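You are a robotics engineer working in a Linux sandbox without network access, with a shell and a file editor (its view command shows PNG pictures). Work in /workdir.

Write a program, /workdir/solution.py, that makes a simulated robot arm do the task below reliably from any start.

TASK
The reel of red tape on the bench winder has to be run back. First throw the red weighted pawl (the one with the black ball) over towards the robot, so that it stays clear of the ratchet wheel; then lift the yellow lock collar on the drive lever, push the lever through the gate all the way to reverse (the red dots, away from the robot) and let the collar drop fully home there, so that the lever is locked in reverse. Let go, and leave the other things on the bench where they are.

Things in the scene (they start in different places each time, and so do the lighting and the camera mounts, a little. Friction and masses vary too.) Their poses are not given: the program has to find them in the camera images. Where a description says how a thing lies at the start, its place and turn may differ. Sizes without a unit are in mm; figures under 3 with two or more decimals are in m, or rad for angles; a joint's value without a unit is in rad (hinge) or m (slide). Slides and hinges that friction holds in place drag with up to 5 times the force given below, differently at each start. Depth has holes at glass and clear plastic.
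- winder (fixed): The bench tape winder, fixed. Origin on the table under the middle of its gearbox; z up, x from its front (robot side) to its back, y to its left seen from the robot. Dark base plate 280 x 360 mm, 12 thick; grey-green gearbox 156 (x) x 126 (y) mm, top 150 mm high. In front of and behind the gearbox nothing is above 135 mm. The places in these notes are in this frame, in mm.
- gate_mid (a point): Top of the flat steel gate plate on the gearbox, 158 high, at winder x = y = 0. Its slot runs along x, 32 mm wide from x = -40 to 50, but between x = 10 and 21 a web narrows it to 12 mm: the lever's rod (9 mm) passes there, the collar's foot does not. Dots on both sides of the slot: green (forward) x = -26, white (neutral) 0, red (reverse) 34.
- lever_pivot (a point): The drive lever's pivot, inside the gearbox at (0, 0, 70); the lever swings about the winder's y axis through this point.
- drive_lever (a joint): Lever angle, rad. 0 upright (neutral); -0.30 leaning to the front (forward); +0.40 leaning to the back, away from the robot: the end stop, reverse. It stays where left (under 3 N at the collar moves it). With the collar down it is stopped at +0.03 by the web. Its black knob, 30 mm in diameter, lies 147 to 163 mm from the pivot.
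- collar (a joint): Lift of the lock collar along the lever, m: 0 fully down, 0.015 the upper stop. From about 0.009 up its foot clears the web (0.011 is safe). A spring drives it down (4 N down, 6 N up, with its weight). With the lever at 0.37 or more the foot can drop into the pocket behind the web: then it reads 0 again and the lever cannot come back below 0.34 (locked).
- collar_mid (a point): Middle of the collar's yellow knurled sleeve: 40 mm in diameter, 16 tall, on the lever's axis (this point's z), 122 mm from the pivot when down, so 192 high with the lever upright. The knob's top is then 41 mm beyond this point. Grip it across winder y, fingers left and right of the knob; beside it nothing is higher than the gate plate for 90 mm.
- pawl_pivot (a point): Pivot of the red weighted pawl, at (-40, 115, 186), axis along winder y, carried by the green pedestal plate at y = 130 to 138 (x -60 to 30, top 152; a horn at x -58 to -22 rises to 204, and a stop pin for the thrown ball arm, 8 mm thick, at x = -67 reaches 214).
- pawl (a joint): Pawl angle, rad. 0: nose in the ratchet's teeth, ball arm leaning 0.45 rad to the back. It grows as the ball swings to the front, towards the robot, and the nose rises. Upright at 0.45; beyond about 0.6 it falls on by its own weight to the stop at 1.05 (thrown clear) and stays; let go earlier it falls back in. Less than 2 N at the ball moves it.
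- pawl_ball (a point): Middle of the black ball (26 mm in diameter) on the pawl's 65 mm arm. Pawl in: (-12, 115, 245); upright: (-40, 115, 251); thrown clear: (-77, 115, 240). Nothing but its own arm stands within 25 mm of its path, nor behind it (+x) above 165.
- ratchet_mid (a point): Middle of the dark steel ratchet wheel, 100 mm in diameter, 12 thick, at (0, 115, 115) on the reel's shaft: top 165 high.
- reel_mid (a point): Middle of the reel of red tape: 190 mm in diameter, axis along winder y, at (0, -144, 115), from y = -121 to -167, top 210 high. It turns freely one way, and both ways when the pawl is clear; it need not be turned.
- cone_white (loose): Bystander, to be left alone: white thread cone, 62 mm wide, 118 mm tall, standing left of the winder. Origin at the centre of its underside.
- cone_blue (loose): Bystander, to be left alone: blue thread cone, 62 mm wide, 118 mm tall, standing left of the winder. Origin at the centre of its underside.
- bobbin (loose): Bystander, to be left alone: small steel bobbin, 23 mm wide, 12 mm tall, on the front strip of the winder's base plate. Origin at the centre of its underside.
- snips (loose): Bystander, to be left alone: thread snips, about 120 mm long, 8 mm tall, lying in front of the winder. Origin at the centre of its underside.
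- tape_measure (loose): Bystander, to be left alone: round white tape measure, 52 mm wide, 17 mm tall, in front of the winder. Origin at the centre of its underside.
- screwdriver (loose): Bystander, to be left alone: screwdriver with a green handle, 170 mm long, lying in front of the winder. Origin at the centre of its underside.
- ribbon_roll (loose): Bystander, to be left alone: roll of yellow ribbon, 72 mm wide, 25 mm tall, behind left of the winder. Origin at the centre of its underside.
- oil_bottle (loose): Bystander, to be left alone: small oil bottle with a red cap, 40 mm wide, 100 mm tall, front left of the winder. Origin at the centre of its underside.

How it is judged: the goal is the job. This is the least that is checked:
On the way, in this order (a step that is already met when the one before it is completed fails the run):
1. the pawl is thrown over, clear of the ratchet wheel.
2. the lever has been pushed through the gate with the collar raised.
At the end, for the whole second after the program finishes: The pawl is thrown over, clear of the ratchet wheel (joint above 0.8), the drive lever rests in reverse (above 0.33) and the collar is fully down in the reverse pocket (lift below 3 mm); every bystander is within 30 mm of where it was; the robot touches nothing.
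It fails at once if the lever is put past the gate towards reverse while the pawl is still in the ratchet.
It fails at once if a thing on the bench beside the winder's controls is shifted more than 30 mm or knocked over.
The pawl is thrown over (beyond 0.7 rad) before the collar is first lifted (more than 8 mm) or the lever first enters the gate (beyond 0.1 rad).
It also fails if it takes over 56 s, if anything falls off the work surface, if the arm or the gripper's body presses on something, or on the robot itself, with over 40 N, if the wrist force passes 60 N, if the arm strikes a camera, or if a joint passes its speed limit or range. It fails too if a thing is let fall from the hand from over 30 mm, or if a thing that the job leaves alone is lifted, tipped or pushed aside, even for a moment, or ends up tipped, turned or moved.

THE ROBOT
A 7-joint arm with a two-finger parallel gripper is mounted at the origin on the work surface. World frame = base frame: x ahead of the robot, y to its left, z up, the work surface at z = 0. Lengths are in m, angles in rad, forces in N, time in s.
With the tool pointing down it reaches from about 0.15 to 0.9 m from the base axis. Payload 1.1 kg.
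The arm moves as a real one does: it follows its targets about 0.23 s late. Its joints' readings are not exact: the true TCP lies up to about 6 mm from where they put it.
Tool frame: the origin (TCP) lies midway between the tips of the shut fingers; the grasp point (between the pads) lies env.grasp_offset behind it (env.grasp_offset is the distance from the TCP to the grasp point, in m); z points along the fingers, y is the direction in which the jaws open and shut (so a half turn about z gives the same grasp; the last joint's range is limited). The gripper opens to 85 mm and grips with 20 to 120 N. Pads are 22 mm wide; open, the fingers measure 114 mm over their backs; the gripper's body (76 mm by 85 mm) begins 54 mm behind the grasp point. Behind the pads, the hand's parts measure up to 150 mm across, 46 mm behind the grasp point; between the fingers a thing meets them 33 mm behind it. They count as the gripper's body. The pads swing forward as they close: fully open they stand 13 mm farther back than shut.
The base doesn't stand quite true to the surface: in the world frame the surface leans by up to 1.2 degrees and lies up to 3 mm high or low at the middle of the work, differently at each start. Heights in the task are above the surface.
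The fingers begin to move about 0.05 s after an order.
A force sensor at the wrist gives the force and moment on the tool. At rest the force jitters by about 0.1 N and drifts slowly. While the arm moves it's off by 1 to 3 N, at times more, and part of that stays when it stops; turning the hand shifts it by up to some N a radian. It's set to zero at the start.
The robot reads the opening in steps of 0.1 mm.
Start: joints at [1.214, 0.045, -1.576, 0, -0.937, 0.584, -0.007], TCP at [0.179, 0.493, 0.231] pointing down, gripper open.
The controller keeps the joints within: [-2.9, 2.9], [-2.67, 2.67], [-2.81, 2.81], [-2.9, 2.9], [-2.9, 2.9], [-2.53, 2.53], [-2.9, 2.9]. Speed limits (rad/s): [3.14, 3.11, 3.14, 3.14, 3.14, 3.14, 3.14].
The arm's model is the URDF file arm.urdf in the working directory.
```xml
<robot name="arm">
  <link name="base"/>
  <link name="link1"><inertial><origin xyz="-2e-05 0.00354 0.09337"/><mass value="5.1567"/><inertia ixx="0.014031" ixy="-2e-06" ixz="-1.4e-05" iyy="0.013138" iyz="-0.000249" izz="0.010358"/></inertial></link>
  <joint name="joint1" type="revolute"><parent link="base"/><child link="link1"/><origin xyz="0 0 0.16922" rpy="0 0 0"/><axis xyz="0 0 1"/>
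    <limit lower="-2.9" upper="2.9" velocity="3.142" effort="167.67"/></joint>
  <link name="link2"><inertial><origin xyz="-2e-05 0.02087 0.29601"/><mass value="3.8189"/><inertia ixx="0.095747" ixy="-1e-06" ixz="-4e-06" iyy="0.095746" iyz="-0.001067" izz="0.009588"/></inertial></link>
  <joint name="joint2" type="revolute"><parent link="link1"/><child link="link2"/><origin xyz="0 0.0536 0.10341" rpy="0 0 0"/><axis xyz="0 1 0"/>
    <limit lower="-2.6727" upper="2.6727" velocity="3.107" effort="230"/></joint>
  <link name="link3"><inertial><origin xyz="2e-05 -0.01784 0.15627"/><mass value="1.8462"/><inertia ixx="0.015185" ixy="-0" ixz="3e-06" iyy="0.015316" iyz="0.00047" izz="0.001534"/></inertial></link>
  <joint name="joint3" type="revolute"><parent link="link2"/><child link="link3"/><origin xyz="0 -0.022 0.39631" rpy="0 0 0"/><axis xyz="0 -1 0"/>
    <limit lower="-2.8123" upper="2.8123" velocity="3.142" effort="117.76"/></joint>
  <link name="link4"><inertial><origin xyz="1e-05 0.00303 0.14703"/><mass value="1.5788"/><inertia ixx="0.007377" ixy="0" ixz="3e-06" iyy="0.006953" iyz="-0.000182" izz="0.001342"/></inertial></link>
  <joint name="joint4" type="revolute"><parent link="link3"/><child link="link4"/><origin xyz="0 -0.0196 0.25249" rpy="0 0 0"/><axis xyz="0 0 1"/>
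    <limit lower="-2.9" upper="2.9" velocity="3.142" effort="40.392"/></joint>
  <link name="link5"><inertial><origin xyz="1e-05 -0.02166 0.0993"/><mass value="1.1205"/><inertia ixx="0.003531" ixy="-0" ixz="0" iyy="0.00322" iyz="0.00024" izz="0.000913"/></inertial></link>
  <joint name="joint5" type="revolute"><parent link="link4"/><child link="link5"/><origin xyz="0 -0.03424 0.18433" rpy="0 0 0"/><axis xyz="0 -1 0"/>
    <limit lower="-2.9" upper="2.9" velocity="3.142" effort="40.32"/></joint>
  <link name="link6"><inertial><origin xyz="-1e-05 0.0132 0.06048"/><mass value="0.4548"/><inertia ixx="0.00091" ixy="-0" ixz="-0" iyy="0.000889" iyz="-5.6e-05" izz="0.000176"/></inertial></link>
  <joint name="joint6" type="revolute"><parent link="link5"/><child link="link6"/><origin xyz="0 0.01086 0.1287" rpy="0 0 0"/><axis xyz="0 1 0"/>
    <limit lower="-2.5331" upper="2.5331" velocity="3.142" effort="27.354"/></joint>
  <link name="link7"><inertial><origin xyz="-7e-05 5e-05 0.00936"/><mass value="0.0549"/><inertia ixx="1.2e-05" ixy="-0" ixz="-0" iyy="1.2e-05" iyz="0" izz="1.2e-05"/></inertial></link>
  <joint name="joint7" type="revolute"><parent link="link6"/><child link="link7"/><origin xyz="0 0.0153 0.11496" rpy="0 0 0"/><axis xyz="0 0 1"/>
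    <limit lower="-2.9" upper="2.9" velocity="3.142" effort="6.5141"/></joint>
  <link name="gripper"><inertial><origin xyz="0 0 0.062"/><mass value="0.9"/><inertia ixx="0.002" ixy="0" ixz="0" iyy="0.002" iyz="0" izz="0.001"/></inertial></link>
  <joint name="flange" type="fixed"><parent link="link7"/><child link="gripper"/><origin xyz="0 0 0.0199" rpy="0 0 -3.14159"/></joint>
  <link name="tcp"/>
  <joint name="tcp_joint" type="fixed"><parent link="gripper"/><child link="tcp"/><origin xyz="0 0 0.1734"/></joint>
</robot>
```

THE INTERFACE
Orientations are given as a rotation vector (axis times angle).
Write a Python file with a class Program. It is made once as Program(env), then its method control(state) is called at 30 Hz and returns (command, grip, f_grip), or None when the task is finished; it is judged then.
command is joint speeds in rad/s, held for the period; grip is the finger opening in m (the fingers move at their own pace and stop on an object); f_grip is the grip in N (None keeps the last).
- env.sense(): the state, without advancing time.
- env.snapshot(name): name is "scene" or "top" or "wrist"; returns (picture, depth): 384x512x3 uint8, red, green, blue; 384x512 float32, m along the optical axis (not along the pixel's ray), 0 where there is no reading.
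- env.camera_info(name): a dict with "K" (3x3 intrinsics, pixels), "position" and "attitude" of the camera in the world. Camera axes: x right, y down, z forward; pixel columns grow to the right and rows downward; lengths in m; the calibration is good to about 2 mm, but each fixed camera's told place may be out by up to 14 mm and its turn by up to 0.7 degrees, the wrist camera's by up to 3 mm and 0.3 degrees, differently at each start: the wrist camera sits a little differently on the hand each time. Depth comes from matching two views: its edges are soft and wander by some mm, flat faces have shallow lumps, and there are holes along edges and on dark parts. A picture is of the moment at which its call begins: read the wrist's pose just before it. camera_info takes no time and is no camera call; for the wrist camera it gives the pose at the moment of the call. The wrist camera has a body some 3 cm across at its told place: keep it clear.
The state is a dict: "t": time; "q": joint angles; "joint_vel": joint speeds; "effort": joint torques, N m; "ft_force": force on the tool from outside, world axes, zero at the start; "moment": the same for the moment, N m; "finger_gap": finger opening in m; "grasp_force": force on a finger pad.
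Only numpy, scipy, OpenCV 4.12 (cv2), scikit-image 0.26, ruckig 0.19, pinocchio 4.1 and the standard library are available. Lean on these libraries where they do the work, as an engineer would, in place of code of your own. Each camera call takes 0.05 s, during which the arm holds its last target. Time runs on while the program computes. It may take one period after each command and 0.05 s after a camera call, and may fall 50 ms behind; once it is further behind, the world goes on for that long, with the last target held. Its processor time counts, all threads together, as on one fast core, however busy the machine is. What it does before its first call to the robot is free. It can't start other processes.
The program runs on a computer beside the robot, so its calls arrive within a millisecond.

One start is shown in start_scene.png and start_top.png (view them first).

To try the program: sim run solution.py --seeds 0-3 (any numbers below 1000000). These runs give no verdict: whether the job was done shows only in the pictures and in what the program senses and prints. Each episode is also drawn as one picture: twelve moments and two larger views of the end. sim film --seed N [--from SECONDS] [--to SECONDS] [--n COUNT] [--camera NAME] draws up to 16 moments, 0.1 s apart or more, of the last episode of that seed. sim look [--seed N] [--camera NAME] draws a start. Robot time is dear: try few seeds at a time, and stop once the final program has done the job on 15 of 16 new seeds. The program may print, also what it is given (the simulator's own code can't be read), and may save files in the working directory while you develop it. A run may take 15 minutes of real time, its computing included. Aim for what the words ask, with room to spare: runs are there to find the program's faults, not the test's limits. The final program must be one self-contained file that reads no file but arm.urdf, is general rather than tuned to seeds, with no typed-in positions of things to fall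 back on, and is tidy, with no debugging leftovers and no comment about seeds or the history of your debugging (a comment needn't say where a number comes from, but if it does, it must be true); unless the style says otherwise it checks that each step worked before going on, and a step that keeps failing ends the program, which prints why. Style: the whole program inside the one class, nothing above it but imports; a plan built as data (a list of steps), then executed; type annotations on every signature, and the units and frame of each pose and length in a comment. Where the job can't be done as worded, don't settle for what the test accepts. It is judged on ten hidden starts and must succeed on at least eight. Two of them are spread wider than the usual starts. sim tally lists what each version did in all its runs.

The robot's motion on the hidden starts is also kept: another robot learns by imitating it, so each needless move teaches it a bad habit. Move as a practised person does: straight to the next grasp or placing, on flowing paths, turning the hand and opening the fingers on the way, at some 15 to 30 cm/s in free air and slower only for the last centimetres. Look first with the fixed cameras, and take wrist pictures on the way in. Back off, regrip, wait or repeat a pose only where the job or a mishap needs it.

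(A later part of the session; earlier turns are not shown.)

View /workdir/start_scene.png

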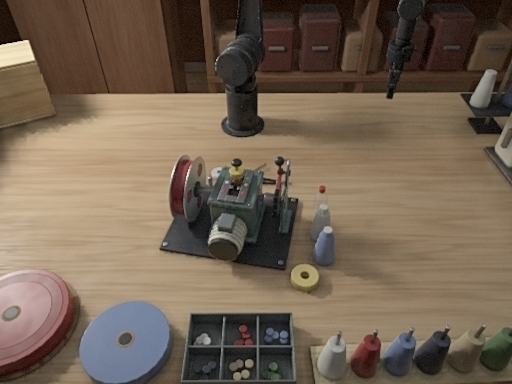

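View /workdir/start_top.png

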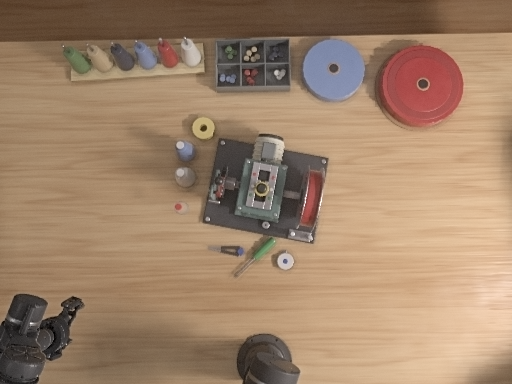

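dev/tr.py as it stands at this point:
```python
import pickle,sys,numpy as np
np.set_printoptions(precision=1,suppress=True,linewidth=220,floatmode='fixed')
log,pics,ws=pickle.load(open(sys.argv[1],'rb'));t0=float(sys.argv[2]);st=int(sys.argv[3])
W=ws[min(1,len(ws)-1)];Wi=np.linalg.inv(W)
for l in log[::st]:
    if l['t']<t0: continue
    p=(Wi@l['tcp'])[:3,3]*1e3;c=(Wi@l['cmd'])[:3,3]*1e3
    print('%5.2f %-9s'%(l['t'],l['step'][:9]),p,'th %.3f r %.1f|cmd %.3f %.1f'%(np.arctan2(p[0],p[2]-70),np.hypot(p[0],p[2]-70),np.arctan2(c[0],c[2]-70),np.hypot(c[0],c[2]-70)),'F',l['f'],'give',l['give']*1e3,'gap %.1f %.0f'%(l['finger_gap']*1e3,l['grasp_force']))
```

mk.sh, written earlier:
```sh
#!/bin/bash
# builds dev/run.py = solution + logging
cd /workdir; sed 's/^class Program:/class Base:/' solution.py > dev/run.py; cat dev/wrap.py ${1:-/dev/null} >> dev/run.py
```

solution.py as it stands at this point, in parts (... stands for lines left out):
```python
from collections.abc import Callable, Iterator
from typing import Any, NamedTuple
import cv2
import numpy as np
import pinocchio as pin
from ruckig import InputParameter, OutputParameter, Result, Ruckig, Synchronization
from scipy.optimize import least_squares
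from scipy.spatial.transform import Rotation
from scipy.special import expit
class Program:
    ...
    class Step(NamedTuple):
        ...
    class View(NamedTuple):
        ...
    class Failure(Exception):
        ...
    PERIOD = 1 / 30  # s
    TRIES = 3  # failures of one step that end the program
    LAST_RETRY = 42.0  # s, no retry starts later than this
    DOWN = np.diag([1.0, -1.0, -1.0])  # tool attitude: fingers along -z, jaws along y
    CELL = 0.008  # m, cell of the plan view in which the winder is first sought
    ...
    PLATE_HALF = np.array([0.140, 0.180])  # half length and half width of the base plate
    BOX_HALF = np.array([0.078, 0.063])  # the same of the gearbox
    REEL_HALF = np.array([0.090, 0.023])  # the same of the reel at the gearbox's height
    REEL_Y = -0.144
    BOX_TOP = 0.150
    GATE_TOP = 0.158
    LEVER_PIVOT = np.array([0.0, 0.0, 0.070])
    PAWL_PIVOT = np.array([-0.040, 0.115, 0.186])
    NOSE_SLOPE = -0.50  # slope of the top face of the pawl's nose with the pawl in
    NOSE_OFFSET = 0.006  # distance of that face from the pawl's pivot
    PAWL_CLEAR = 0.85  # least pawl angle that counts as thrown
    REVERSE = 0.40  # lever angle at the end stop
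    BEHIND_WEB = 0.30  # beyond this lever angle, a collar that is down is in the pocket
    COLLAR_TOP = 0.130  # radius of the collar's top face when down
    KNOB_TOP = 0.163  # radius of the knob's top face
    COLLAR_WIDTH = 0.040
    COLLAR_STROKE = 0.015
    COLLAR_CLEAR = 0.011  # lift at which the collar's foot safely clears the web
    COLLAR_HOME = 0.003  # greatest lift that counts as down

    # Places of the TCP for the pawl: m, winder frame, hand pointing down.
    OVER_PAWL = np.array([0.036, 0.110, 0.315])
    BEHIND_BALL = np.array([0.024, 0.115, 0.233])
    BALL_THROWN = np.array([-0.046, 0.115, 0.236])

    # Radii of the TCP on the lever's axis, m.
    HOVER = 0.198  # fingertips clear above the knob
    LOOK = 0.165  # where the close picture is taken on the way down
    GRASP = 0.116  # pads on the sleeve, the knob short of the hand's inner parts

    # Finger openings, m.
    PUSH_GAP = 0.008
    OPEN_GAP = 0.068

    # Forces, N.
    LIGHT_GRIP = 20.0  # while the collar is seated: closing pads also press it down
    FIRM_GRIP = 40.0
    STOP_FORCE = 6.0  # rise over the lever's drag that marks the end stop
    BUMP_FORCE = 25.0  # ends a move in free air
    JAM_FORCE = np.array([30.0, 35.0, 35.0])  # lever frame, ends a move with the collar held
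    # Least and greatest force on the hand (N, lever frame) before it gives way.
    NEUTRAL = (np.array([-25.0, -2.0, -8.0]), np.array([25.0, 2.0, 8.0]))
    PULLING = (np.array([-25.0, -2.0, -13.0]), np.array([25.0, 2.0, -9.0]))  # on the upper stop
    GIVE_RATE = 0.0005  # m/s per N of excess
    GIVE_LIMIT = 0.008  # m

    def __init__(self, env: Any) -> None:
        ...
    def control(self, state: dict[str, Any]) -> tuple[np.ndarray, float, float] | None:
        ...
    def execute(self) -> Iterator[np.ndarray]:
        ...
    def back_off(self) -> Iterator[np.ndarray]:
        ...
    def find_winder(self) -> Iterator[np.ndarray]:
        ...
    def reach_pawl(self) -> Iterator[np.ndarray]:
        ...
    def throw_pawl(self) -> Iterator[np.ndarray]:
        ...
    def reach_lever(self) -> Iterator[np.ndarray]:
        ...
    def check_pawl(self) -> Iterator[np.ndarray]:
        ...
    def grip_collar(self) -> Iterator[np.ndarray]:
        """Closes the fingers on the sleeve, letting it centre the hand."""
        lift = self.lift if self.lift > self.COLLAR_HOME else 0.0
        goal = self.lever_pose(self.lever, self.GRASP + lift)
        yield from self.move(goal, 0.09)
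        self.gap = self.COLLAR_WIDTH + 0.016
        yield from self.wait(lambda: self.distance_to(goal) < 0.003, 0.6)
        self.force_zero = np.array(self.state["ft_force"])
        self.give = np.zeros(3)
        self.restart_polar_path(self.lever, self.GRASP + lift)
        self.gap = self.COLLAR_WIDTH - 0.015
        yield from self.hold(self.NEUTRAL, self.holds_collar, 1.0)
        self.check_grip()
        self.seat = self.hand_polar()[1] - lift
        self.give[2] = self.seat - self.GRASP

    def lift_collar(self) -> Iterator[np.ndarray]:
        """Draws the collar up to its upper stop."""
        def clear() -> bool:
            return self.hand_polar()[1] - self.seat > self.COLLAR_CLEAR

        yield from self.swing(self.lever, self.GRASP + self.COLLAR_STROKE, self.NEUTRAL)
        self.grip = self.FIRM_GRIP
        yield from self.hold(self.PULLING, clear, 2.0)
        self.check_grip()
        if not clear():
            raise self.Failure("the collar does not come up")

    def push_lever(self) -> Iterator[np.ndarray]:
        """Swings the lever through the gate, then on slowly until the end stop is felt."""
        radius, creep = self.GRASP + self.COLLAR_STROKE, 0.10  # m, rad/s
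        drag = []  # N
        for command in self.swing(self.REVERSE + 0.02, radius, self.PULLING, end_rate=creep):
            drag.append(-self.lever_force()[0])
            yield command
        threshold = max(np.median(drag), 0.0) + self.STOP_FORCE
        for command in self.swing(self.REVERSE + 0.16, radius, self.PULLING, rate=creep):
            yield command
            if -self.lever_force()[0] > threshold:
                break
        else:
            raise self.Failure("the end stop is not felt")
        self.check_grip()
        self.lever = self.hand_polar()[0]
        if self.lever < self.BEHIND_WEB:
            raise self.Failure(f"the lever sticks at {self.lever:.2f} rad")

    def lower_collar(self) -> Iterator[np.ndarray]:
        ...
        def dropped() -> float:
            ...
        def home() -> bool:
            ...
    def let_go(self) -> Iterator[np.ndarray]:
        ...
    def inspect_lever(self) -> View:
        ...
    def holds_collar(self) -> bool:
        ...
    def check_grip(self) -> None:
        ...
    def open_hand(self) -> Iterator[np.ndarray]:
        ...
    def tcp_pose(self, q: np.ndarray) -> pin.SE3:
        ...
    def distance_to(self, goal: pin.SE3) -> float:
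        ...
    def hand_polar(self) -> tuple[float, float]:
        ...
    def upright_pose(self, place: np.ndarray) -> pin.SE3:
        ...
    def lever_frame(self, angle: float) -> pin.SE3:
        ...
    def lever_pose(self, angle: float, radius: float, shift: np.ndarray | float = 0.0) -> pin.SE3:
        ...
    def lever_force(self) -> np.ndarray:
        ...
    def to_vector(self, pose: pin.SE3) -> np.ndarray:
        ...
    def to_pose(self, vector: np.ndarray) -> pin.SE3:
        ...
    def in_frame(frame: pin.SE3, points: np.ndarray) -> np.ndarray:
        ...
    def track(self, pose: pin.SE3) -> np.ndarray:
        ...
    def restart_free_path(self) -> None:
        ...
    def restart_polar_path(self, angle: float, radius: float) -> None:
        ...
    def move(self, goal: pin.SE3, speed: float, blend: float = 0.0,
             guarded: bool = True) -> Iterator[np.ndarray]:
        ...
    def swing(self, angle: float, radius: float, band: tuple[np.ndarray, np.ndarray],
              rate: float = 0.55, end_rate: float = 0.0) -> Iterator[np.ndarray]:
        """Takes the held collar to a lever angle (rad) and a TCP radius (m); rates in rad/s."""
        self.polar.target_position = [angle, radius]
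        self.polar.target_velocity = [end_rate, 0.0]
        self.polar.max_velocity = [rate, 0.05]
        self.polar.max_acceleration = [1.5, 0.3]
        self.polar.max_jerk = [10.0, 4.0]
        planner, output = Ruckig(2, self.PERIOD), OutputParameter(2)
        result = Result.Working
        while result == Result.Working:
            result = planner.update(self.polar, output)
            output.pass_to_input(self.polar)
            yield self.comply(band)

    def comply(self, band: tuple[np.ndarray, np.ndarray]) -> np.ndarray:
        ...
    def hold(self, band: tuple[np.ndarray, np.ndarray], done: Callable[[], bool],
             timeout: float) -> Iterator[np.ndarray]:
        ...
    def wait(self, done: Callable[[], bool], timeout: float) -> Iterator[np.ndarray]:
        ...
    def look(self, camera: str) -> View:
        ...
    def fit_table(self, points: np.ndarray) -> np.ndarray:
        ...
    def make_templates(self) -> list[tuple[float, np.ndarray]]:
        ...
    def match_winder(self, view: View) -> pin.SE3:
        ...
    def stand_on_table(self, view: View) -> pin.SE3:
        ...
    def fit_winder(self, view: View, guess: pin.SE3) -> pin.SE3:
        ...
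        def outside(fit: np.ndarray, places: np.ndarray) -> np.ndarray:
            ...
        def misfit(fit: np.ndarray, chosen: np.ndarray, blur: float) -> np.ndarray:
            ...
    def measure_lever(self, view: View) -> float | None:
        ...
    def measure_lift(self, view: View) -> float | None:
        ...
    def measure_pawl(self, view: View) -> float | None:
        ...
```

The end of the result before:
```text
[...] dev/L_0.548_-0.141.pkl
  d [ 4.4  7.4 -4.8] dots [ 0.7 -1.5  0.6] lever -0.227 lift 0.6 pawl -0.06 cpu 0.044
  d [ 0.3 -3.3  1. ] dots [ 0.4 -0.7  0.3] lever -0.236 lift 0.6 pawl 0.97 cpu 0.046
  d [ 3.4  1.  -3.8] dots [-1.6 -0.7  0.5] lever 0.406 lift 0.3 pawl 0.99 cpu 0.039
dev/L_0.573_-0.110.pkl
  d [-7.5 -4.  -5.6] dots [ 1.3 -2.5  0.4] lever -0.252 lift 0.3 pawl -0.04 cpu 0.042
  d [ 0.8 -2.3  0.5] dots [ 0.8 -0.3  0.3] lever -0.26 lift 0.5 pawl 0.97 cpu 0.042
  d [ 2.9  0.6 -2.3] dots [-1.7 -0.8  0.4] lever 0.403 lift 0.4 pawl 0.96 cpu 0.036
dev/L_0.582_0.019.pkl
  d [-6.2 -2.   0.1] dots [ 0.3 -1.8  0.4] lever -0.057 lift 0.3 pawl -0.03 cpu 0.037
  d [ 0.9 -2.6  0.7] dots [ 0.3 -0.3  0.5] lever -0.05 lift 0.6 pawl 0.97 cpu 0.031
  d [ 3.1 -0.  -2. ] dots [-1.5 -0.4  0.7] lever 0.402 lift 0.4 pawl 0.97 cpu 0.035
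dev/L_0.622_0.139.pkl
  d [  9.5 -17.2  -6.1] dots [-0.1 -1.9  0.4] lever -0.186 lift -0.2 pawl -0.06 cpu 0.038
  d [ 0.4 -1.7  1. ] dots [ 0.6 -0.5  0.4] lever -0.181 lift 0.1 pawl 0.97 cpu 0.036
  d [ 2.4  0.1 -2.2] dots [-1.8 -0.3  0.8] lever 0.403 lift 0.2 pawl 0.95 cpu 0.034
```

```bash
cd /workdir; python - <<'E'
s=open('solution.py').read()
def rep(a,b):
    global s
    assert s.count(a)==1,a
    s=s.replace(a,b)
rep("""    COLLAR_CLEAR = 0.011  # lift at which the collar's foot safely clears the web
""","""    COLLAR_CLEAR = 0.010  # lift at which the collar's foot clears the web
""")
rep("""    GRASP = 0.116  # pads on the sleeve, the knob short of the hand's inner parts
""","""    GRASP = 0.116  # pads on the sleeve, the knob short of the hand's inner parts
    RAISE = GRASP + 0.018  # aim of the lift: joint friction leaves the arm some mm short
    CARRY = GRASP + 0.0135  # through the gate
""")
rep("np.array([30.0, 35.0, 35.0])","np.array([30.0, 25.0, 40.0])")
rep("""        self.seat = self.hand_polar()[1] - lift
        self.give[2] = self.seat - self.GRASP
""","""        self.seat = self.hand_polar()[1] - lift
""")
rep('''"""Draws the collar up to its upper stop."""''','''"""Draws the collar up until its foot clears the web."""''')
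rep("""        yield from self.swing(self.lever, self.GRASP + self.COLLAR_STROKE, self.NEUTRAL)
""","""        self.give[2] = self.seat - self.GRASP
        yield from self.swing(self.lever, self.RAISE, self.NEUTRAL)
""")
rep("""        radius, creep = self.GRASP + self.COLLAR_STROKE, 0.10  # m, rad/s
        drag = []  # N
        for command in self.swing(self.REVERSE + 0.02, radius, self.PULLING, end_rate=creep):""",
"""        creep = 0.12  # rad/s
        drag = []  # N
        self.give[2] = self.seat - self.GRASP
        for command in self.swing(self.REVERSE + 0.03, self.CARRY, self.PULLING, end_rate=creep):""")
rep("self.swing(self.REVERSE + 0.16, radius,","self.swing(self.REVERSE + 0.18, self.CARRY,")
rep("""        self.polar.max_jerk = [10.0, 4.0]
""","""        self.polar.max_jerk = [10.0, 4.0]
        self.polar.synchronization = Synchronization.No
""")
open('solution.py','w').write(s)
E
dev/mk.sh; rm dev/L_*; sim run dev/run.py --seeds 4-7 | grep -v drawn; for f in $(ls -t dev/L_*|head -2); do echo $f; python dev/tr.py $f 5.8 3|head -42; done
cat > dev/ik.py <<'E'
import sys;sys.path.insert(0,'.')
from solution import *
np.set_printoptions(precision=2,suppress=True,linewidth=200)
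for x in (0.42,0.72):
 for y in (-0.3,0.3):
  for yaw in (-0.7,0.7):
    p=Program(None);p.q_target=np.array([1.214,0.045,-1.576,0,-0.937,0.584,-0.007]);p.state={'ft_force':np.zeros(3)};p.restart_free_path()
    p.winder=pin.SE3(pin.utils.rotate('z',yaw),np.array([x,y,0.]));vm=0;err=0;Q=[]
    for g,sp in [(p.upright_pose(p.OVER_PAWL),.28),(p.upright_pose(p.BEHIND_BALL),.2),(p.upright_pose(p.BALL_THROWN),.12),(p.lever_pose(-.3,p.HOVER),.22),(p.lever_pose(-.3,p.GRASP),.09),(p.lever_pose(.45,p.CARRY),.08),(p.lever_pose(.43,p.HOVER),.18)]:
        for v in p.move(g,sp): vm=max(vm,abs(v).max());Q.append(p.q_target)
        err=max(err,np.linalg.norm(p.tcp_pose(p.q_target).translation-g.translation))
    print(x,y,yaw,'vmax %.2f err %.4f'%(vm,err),np.min(Q,0),np.max(Q,0))
E
python dev/ik.py
```

```text
seed 4: ran (11.63 s)
  peaks (forces smoothed over 0.04 s; joint_speed as a share of its limit): {'wrist_N': 15.54, 'joint_speed': 0.24}
  printed:
    t 2.45 fit [ 0.627  0.072 -0.005] yaw -0.30 d [ 7.6  6.  -4.8] [-0.005  0.011 -0.   ]
       lever -0.108 pawl -5.551115123125783e-17
    t 5.17 fit [ 0.627  0.07  -0.004] yaw -0.31 d [ 0.5 -1.6  1. ] [-0.    0.   -0.01]
       lever -0.105 pawl 0.9499999999999994
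    t 10.28 fit [ 0.628  0.07  -0.006] yaw -0.32 d [ 1.1  0.4 -2.5] [-0.    -0.    -0.005]
       lever 0.402 pawl 0.9799999999999994
    Locked in reverse: lever at 0.40 rad, collar lift 0.4 mm.
    log 0.628_0.070
seed 5: ran (11.53 s)
  peaks (forces smoothed over 0.04 s; joint_speed as a share of its limit): {'wrist_N': 24.1, 'joint_speed': 0.22}
  printed:
    t 1.85 fit [ 0.561  0.144 -0.003] yaw 0.49 d [11.3  6.9 -3.4] [ 0.015 -0.009 -0.011]
       lever -0.216 pawl -0.060000000000000026
    t 4.53 fit [ 0.563  0.14  -0.002] yaw 0.50 d [ 0.5 -4.2  1.5] [-0.    -0.     0.009]
       lever -0.218 pawl 0.9699999999999994
    t 10.18 fit [ 0.564  0.142 -0.007] yaw 0.50 d [ 1.9  1.4 -4.7] [-0.    -0.     0.001]
       lever 0.403 pawl 0.9699999999999994
    Locked in reverse: lever at 0.40 rad, collar lift 0.3 mm.
    log 0.564_0.142
seed 6: ran (11.4 s)
  peaks (forces smoothed over 0.04 s; joint_speed as a share of its limit): {'wrist_N': 24.93, 'joint_speed': 0.21}
  printed:
    t 2.15 fit [0.527 0.033 0.001] yaw 0.01 d [5.1 5.1 0.8] [0.006 0.015 0.007]
       lever -0.013 pawl -0.05000000000000003
    t 4.83 fit [0.528 0.032 0.001] yaw -0.00 d [ 0.9 -1.6  0.5] [-0.     0.    -0.011]
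       lever -0.008 pawl 0.9899999999999994
    t 10.05 fit [ 0.53   0.031 -0.001] yaw 0.00 d [ 2.1 -0.  -2.5] [-0.     0.     0.008]
       lever 0.402 pawl 0.8599999999999995
    Locked in reverse: lever at 0.40 rad, collar lift 0.0 mm.
    log 0.530_0.031
seed 7: ran (12.03 s)
  peaks (forces smoothed over 0.04 s; joint_speed as a share of its limit): {'wrist_N': 23.06, 'joint_speed': 0.26}
  printed:
    t 2.52 fit [ 0.632  0.015 -0.003] yaw -0.09 d [ 5.3 11.4 -2.8] [ 0.016 -0.006  0.007]
       lever -0.164 pawl -0.040000000000000036
    t 5.17 fit [ 0.633  0.013 -0.002] yaw -0.10 d [ 0.6 -1.4  1. ] [ 0.    -0.    -0.002]
       lever -0.165 pawl 0.9799999999999994
    t 10.68 fit [ 0.635  0.014 -0.004] yaw -0.10 d [ 2.   0.3 -2.5] [ 0.     0.    -0.007]
       lever 0.403 pawl 0.9699999999999994
    Locked in reverse: lever at 0.40 rad, collar lift 0.1 mm.
    log 0.635_0.014
4 run
dev/L_0.635_0.014.pkl
 5.85 grip the  [-21.1   0.9 194.4] th -0.168 r 126.2|cmd -0.165 116.0 F [-0.7 -0.9  1.0] give [0.0 0.0 0.0] gap 68.0 0
 5.95 grip the  [-20.1   0.5 189.1] th -0.167 r 120.8|cmd -0.165 116.0 F [-1.2 -1.1 -0.3] give [0.0 0.0 0.0] gap 66.6 0
 6.05 grip the  [-19.3   0.2 186.9] th -0.163 r 118.4|cmd -0.165 116.0 F [-0.2  0.3 -0.4] give [0.0 0.0 0.0] gap 56.2 0
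 6.15 grip the  [-18.7   0.2 186.2] th -0.160 r 117.7|cmd -0.165 116.0 F [-0.0  0.5 -0.1] give [0.0 0.0 0.0] gap 45.3 0
 6.25 lift the  [-18.5  -0.7 186.3] th -0.158 r 117.7|cmd -0.165 118.0 F [-4.5  2.7 11.8] give [ 0.0 -0.0  1.8] gap 39.0 23
 6.35 lift the  [-18.5  -0.8 186.2] th -0.158 r 117.7|cmd -0.165 120.6 F [-4.1  2.4 12.7] give [ 0.0 -0.0  2.1] gap 39.0 23
 6.45 lift the  [-18.5  -0.8 186.3] th -0.158 r 117.7|cmd -0.165 125.6 F [-4.3  2.6 12.7] give [0.0 0.0 2.3] gap 39.0 23
 6.55 lift the  [-18.6  -0.8 186.4] th -0.158 r 117.8|cmd -0.165 130.7 F [-1.8  2.9  6.6] give [0.0 0.1 2.4] gap 39.0 23
 6.65 lift the  [-18.9  -0.8 187.4] th -0.160 r 118.9|cmd -0.165 135.0 F [ 4.0  3.5 -4.2] give [0.0 0.1 2.4] gap 39.0 22
 6.75 lift the  [-19.8  -0.8 192.5] th -0.161 r 124.1|cmd -0.165 136.4 F [ 1.9  2.7 -4.9] give [0.0 0.2 2.4] gap 39.0 22
 6.85 push to r [-20.8  -0.8 197.8] th -0.161 r 129.5|cmd -0.164 135.7 F [ 2.7  3.3 -5.5] give [0.0 0.2 1.8] gap 39.0 22
 6.95 push to r [-21.4  -0.8 201.3] th -0.161 r 133.0|cmd -0.161 134.5 F [ 1.5  2.9 -5.5] give [0.0 0.3 1.9] gap 38.1 48
 7.05 push to r [-21.5  -0.8 201.7] th -0.162 r 133.5|cmd -0.144 131.8 F [  4.5   2.3 -18.0] give [0.0 0.3 1.7] gap 38.1 47
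 7.15 push to r [-21.6  -0.7 201.7] th -0.163 r 133.5|cmd -0.113 130.7 F [  4.1   0.8 -20.5] give [0.0 0.3 1.2] gap 38.1 47
 7.25 push to r [-21.5  -0.7 201.5] th -0.162 r 133.3|cmd -0.067 130.6 F [ -0.7   0.2 -12.8] give [0.0 0.3 1.1] gap 38.1 47
 7.35 push to r [-20.6  -0.7 201.4] th -0.156 r 133.0|cmd -0.013 130.7 F [-4.7  0.7 -7.6] give [0.0 0.3 1.2] gap 38.1 48
 7.45 push to r [-14.9  -0.7 202.0] th -0.113 r 132.8|cmd 0.042 130.7 F [-5.1 -0.6 -7.9] give [0.0 0.3 1.2] gap 38.1 48
 7.55 push to r [ -8.4  -0.7 202.4] th -0.063 r 132.7|cmd 0.097 130.8 F [-5.2 -1.0 -6.8] give [0.0 0.3 1.3] gap 38.1 48
 7.65 push to r [ -1.3  -0.7 202.5] th -0.010 r 132.5|cmd 0.152 130.9 F [-3.9  0.5 -8.5] give [0.0 0.3 1.4] gap 38.1 48
 7.75 push to r [  5.8  -0.7 202.2] th 0.044 r 132.3|cmd 0.207 130.9 F [-3.8 -0.1 -9.3] give [0.0 0.3 1.4] gap 38.1 48
 7.85 push to r [ 13.0  -0.6 201.5] th 0.099 r 132.1|cmd 0.262 130.9 F [-3.4  0.1 -9.6] give [0.0 0.3 1.4] gap 38.1 48
 7.95 push to r [ 20.1  -0.6 200.4] th 0.153 r 132.0|cmd 0.316 130.9 F [-4.3 -0.4 -9.8] give [0.0 0.3 1.4] gap 38.1 48
 8.05 push to r [ 27.2  -0.6 198.9] th 0.208 r 131.8|cmd 0.365 130.9 F [ -4.7  -0.3 -10.5] give [0.0 0.3 1.4] gap 38.1 48
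 8.15 push to r [ 34.2  -0.6 197.1] th 0.263 r 131.6|cmd 0.400 130.9 F [ -4.6  -0.3 -10.7] give [0.0 0.3 1.4] gap 38.1 48
 8.25 push to r [ 39.9  -0.6 195.2] th 0.309 r 131.4|cmd 0.420 130.9 F [-3.2 -1.2 -8.7] give [0.0 0.3 1.4] gap 38.1 48
 8.35 push to r [ 44.4  -0.6 193.5] th 0.345 r 131.3|cmd 0.433 130.9 F [-1.3 -0.6 -8.9] give [0.0 0.3 1.4] gap 38.1 48
 8.45 push to r [ 47.8  -0.6 192.2] th 0.373 r 131.2|cmd 0.445 130.9 F [-2.8  0.3 -8.5] give [0.0 0.3 1.4] gap 38.1 48
 8.55 push to r [ 49.8  -0.6 191.3] th 0.390 r 131.1|cmd 0.457 130.9 F [-3.1 -0.1 -9.5] give [0.0 0.3 1.4] gap 38.1 48
 8.65 push to r [ 51.4  -0.6 190.6] th 0.403 r 131.1|cmd 0.469 130.9 F [ -2.7  -0.0 -10.7] give [0.0 0.3 1.4] gap 38.1 48
 8.75 push to r [ 52.9  -0.6 189.9] th 0.415 r 131.1|cmd 0.481 130.9 F [ -2.8  -0.5 -11.4] give [0.0 0.3 1.4] gap 38.1 48
 8.85 push to r [ 54.2  -0.6 189.3] th 0.426 r 131.0|cmd 0.493 130.9 F [ -4.6   0.2 -11.6] give [0.0 0.3 1.4] gap 38.1 48
 8.95 push to r [ 54.1  -0.6 189.2] th 0.426 r 130.9|cmd 0.505 130.9 F [ -7.6  -0.1 -11.3] give [0.0 0.3 1.4] gap 38.1 48
 9.05 lower the [ 54.1  -0.6 189.1] th 0.426 r 130.8|cmd 0.436 130.6 F [-10.9   0.4 -11.6] give [ 0.0  0.3 -0.1] gap 38.1 47
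 9.15 lower the [ 54.0  -0.6 188.7] th 0.427 r 130.4|cmd 0.436 128.2 F [-14.6  -0.4  -5.9] give [ 0.0  0.3 -0.1] gap 38.1 48
 9.25 lower the [ 53.8  -0.4 188.3] th 0.427 r 130.0|cmd 0.436 123.5 F [-8.3 -4.7 -7.1] give [ 0.0  0.2 -0.1] gap 38.1 48
 9.35 lower the [ 53.9  -0.5 188.4] th 0.427 r 130.1|cmd 0.436 118.5 F [-3.7 -3.5 -5.6] give [ 0.0  0.2 -0.1] gap 38.1 48
 9.45 lower the [ 52.8  -0.5 185.9] th 0.428 r 127.4|cmd 0.436 114.7 F [-2.8 -2.6 -5.4] give [ 0.0  0.1 -0.1] gap 38.1 48
 9.55 lower the [ 51.1  -0.6 181.7] th 0.429 r 122.9|cmd 0.436 113.8 F [-2.3 -0.4 -4.2] give [ 0.0  0.1 -0.1] gap 38.1 48
 9.65 lower the [ 49.4  -0.6 177.8] th 0.430 r 118.5|cmd 0.436 113.8 F [-3.3  0.2 -4.1] give [ 0.0  0.1 -0.1] gap 38.1 48
 9.75 let go    [ 48.5  -0.6 175.6] th 0.431 r 116.2|cmd 0.436 113.8 F [-3.3 -0.2 -4.2] give [ 0.0  0.1 -0.1] gap 38.1 48
 9.85 let go    [ 49.4  -0.3 174.9] th 0.440 r 115.9|cmd 0.436 113.8 F [0.8 0.3 0.1] give [ 0.0  0.1 -0.1] gap 48.8 0
 9.95 let go    [ 49.2  -0.1 175.0] th 0.438 r 116.0|cmd 0.436 116.3 F [0.1 0.0 0.3] give [ 0.0  0.1 -0.1] gap 63.5 0
dev/L_0.628_0.070.pkl
 5.85 grip the  [-13.7   1.3 196.1] th -0.108 r 126.9|cmd -0.105 116.0 F [-0.6  0.7 -0.4] give [0.0 0.0 0.0] gap 68.0 0
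 5.95 grip the  [-13.0   0.6 190.5] th -0.107 r 121.2|cmd -0.105 116.0 F [-0.4  0.7 -0.7] give [0.0 0.0 0.0] gap 66.6 0
 6.05 grip the  [-12.3   0.3 188.0] th -0.104 r 118.6|cmd -0.105 116.0 F [0.0 0.0 0.0] give [0.0 0.0 0.0] gap 56.2 0
 6.15 grip the  [-11.8   0.3 187.2] th -0.100 r 117.8|cmd -0.105 116.0 F [-0.1 -0.2 -0.2] give [0.0 0.0 0.0] gap 50.1 0
 6.25 lift the  [-11.1  -0.6 187.2] th -0.095 r 117.7|cmd -0.105 117.8 F [-1.1 -1.0 11.6] give [ 0.0 -0.1  1.8] gap 39.1 23
 6.35 lift the  [-11.0  -0.6 187.2] th -0.094 r 117.7|cmd -0.105 119.4 F [-2.4 -0.3 12.0] give [ 0.0 -0.1  2.0] gap 39.1 23
 6.45 lift the  [-11.0  -0.6 187.2] th -0.094 r 117.7|cmd -0.105 123.8 F [-2.1 -0.1 12.0] give [ 0.0 -0.1  2.2] gap 39.1 23
 6.55 lift the  [-11.0  -0.6 187.2] th -0.094 r 117.7|cmd -0.105 129.0 F [-2.3 -0.4 11.5] give [ 0.0 -0.1  2.3] gap 39.1 23
 6.65 lift the  [-11.2  -0.6 187.5] th -0.095 r 118.0|cmd -0.105 133.7 F [ 1.2  1.4 -3.4] give [ 0.0 -0.1  2.3] gap 39.1 22
 6.75 lift the  [-11.9  -0.8 190.7] th -0.098 r 121.3|cmd -0.105 136.1 F [ 0.6  4.8 -4.2] give [0.0 0.0 2.3] gap 39.1 22
 6.85 lift the  [-12.5  -0.8 196.3] th -0.099 r 126.9|cmd -0.105 136.3 F [-0.8  5.4 -4.7] give [0.0 0.2 2.3] gap 39.1 22
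 6.95 push to r [-12.8  -0.8 199.3] th -0.099 r 130.0|cmd -0.103 135.3 F [-0.6  5.9 -4.4] give [0.0 0.4 1.9] gap 38.3 48
 7.05 push to r [-13.0  -0.8 200.4] th -0.099 r 131.1|cmd -0.091 133.0 F [-0.8  5.4 -5.1] give [0.0 0.6 2.1] gap 38.3 48
 7.15 push to r [-13.1  -0.7 201.7] th -0.099 r 132.3|cmd -0.065 131.8 F [-0.4  2.4 -5.5] give [0.0 0.6 2.3] gap 38.3 48
 7.25 push to r [-13.2  -0.6 202.5] th -0.100 r 133.1|cmd -0.024 131.9 F [-1.7  0.9 -7.5] give [0.0 0.6 2.4] gap 38.3 48
 7.35 push to r [-10.5  -0.5 202.6] th -0.079 r 133.0|cmd 0.028 132.0 F [-1.2 -1.1 -7.1] give [0.0 0.6 2.5] gap 38.3 48
 7.45 push to r [ -5.5  -0.5 202.7] th -0.041 r 132.9|cmd 0.083 132.1 F [-2.2 -1.3 -6.5] give [0.0 0.6 2.6] gap 38.3 48
 7.55 push to r [  0.6  -0.5 202.7] th 0.005 r 132.7|cmd 0.138 132.3 F [-1.3 -1.3 -5.3] give [0.0 0.6 2.8] gap 38.3 48
 7.65 push to r [  7.5  -0.5 202.2] th 0.057 r 132.5|cmd 0.193 132.4 F [-2.1 -0.0 -6.1] give [0.0 0.6 2.9] gap 38.3 48
 7.75 push to r [ 14.6  -0.6 201.4] th 0.110 r 132.2|cmd 0.248 132.5 F [-0.9 -1.5 -7.5] give [0.0 0.6 3.0] gap 38.3 48
 7.85 push to r [ 21.6  -0.6 200.2] th 0.165 r 132.0|cmd 0.303 132.6 F [-0.8 -1.5 -8.0] give [0.0 0.6 3.1] gap 38.3 48
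 7.95 push to r [ 28.6  -0.6 198.6] th 0.219 r 131.8|cmd 0.354 132.6 F [-2.0  0.1 -9.9] give [0.0 0.6 3.1] gap 38.3 48
 8.05 push to r [ 35.6  -0.6 196.6] th 0.274 r 131.5|cmd 0.393 132.6 F [-0.4 -2.1 -9.3] give [0.0 0.6 3.1] gap 38.3 48
 8.15 push to r [ 41.8  -0.6 194.4] th 0.324 r 131.2|cmd 0.416 132.6 F [-0.3 -2.7 -7.9] give [0.0 0.6 3.1] gap 38.3 48
 8.25 push to r [ 46.5  -0.6 192.5] th 0.363 r 131.0|cmd 0.430 132.7 F [-0.5  0.0 -6.4] give [0.0 0.6 3.2] gap 38.3 48
 8.35 push to r [ 50.2  -0.6 190.9] th 0.393 r 130.9|cmd 0.442 132.8 F [-0.6  0.5 -8.1] give [0.0 0.6 3.3] gap 38.3 48
 8.45 push to r [ 52.5  -0.6 189.9] th 0.413 r 130.8|cmd 0.454 132.8 F [ -1.1  -0.4 -10.4] give [0.0 0.6 3.3] gap 38.3 48
 8.55 push to r [ 53.2  -0.6 189.5] th 0.419 r 130.8|cmd 0.466 132.8 F [ -3.6  -1.1 -13.2] give [0.0 0.6 3.3] gap 38.3 48
 8.65 lower the [ 53.1  -0.6 189.4] th 0.419 r 130.7|cmd 0.436 130.9 F [ -6.7  -1.0 -13.1] give [ 0.0  0.6 -0.1] gap 38.3 48
 8.75 lower the [ 53.1  -0.5 189.1] th 0.420 r 130.4|cmd 0.429 129.0 F [-11.8  -1.3  -5.8] give [ 0.0  0.6 -0.2] gap 38.3 48
 8.85 lower the [ 53.1  -0.5 189.1] th 0.419 r 130.4|cmd 0.429 124.8 F [-10.1  -4.1  -5.2] give [ 0.0  0.6 -0.2] gap 38.3 48
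 8.95 lower the [ 52.8  -0.6 188.4] th 0.420 r 129.7|cmd 0.429 119.8 F [-8.1 -1.2 -4.1] give [ 0.0  0.6 -0.2] gap 38.3 48
 9.05 lower the [ 51.8  -0.6 186.0] th 0.420 r 127.0|cmd 0.429 115.4 F [-8.5 -1.3 -4.0] give [ 0.0  0.6 -0.2] gap 38.3 48
 9.15 lower the [ 50.2  -0.7 182.2] th 0.421 r 122.9|cmd 0.429 113.5 F [-7.2 -0.8 -2.7] give [ 0.0  0.6 -0.2] gap 38.3 48
 9.25 lower the [ 48.6  -0.7 178.5] th 0.421 r 118.9|cmd 0.429 113.5 F [-6.0 -1.2 -3.3] give [ 0.0  0.6 -0.2] gap 38.3 49
 9.35 let go    [ 47.6  -0.7 176.2] th 0.422 r 116.4|cmd 0.429 113.5 F [-6.8 -1.2 -2.8] give [ 0.0  0.6 -0.2] gap 38.3 49
 9.45 let go    [ 48.3  -0.4 174.9] th 0.431 r 115.5|cmd 0.429 113.5 F [-0.1 -0.5  1.4] give [ 0.0  0.6 -0.2] gap 44.1 0
 9.55 let go    [ 49.2  -0.3 174.7] th 0.439 r 115.7|cmd 0.428 116.0 F [-0.3 -0.5  1.4] give [ 0.0  0.6 -0.2] gap 58.8 0
 9.65 let go    [ 48.8  -0.2 174.8] th 0.436 r 115.6|cmd 0.427 126.2 F [-0.3 -0.8  1.0] give [ 0.0  0.6 -0.2] gap 67.9 0
 9.75 let go    [ 48.9   0.2 175.5] th 0.434 r 116.3|cmd 0.424 142.9 F [ 0.1 -0.4  0.1] give [ 0.0  0.6 -0.2] gap 68.0 0
 9.85 let go    [ 50.8   0.4 184.6] th 0.417 r 125.4|cmd 0.422 160.9 F [-0.8 -1.9  0.4] give [ 0.0  0.6 -0.2] gap 68.0 0
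 9.95 let go    [ 56.7   1.7 198.9] th 0.415 r 140.8|cmd 0.420 178.6 F [-0.5 -1.9  0.7] give [ 0.0  0.6 -0.2] gap 68.0 0
0.42 -0.3 -0.7 vmax 0.93 err 0.0000 [-0.65 -0.38 -2.   -0.04 -1.1   0.25 -0.01] [ 1.21  0.56 -0.95  0.02 -0.87  1.09  0.31]
0.42 -0.3 0.7 vmax 0.93 err 0.0000 [-0.99 -0.5  -1.9  -0.36 -1.18  0.49 -1.69] [ 1.21  0.27 -1.37  0.3  -0.91  0.79 -0.01]
0.42 0.3 -0.7 vmax 0.94 err 0.0000 [ 0.21 -0.02 -1.74 -0.3  -0.99  0.48 -0.01] [ 1.21  0.3  -1.17  0.36 -0.86  0.8   1.67]
0.42 0.3 0.7 vmax 0.93 err 0.0000 [ 0.57 -0.38 -2.   -0.03 -0.98  0.25 -0.14] [ 1.21  0.56 -0.95  0.04 -0.86  1.09  0.15]
0.72 -0.3 -0.7 vmax 1.89 err 0.0535 [-0.46 -0.12 -1.68 -0.12 -1.01  0.45 -0.03] [1.21 1.39 0.07 0.13 0.1  2.3  0.46]
0.72 -0.3 0.7 vmax 0.84 err 0.0000 [-0.62 -0.18 -1.72 -0.37 -1.03  0.56 -1.33] [ 1.21  1.11 -0.2   0.29 -0.59  1.51 -0.01]
0.72 0.3 -0.7 vmax 1.79 err 0.0000 [ 0.15  0.05 -1.58 -0.29 -0.94  0.57 -0.01] [ 1.21  1.19  0.02  0.38 -0.15  1.82  1.31]
0.72 0.3 0.7 vmax 1.89 err 0.0557 [ 0.3   0.05 -1.58 -0.13 -0.94  0.45 -0.42] [ 1.21  1.39  0.06  0.12  0.03  2.24 -0.01]
```

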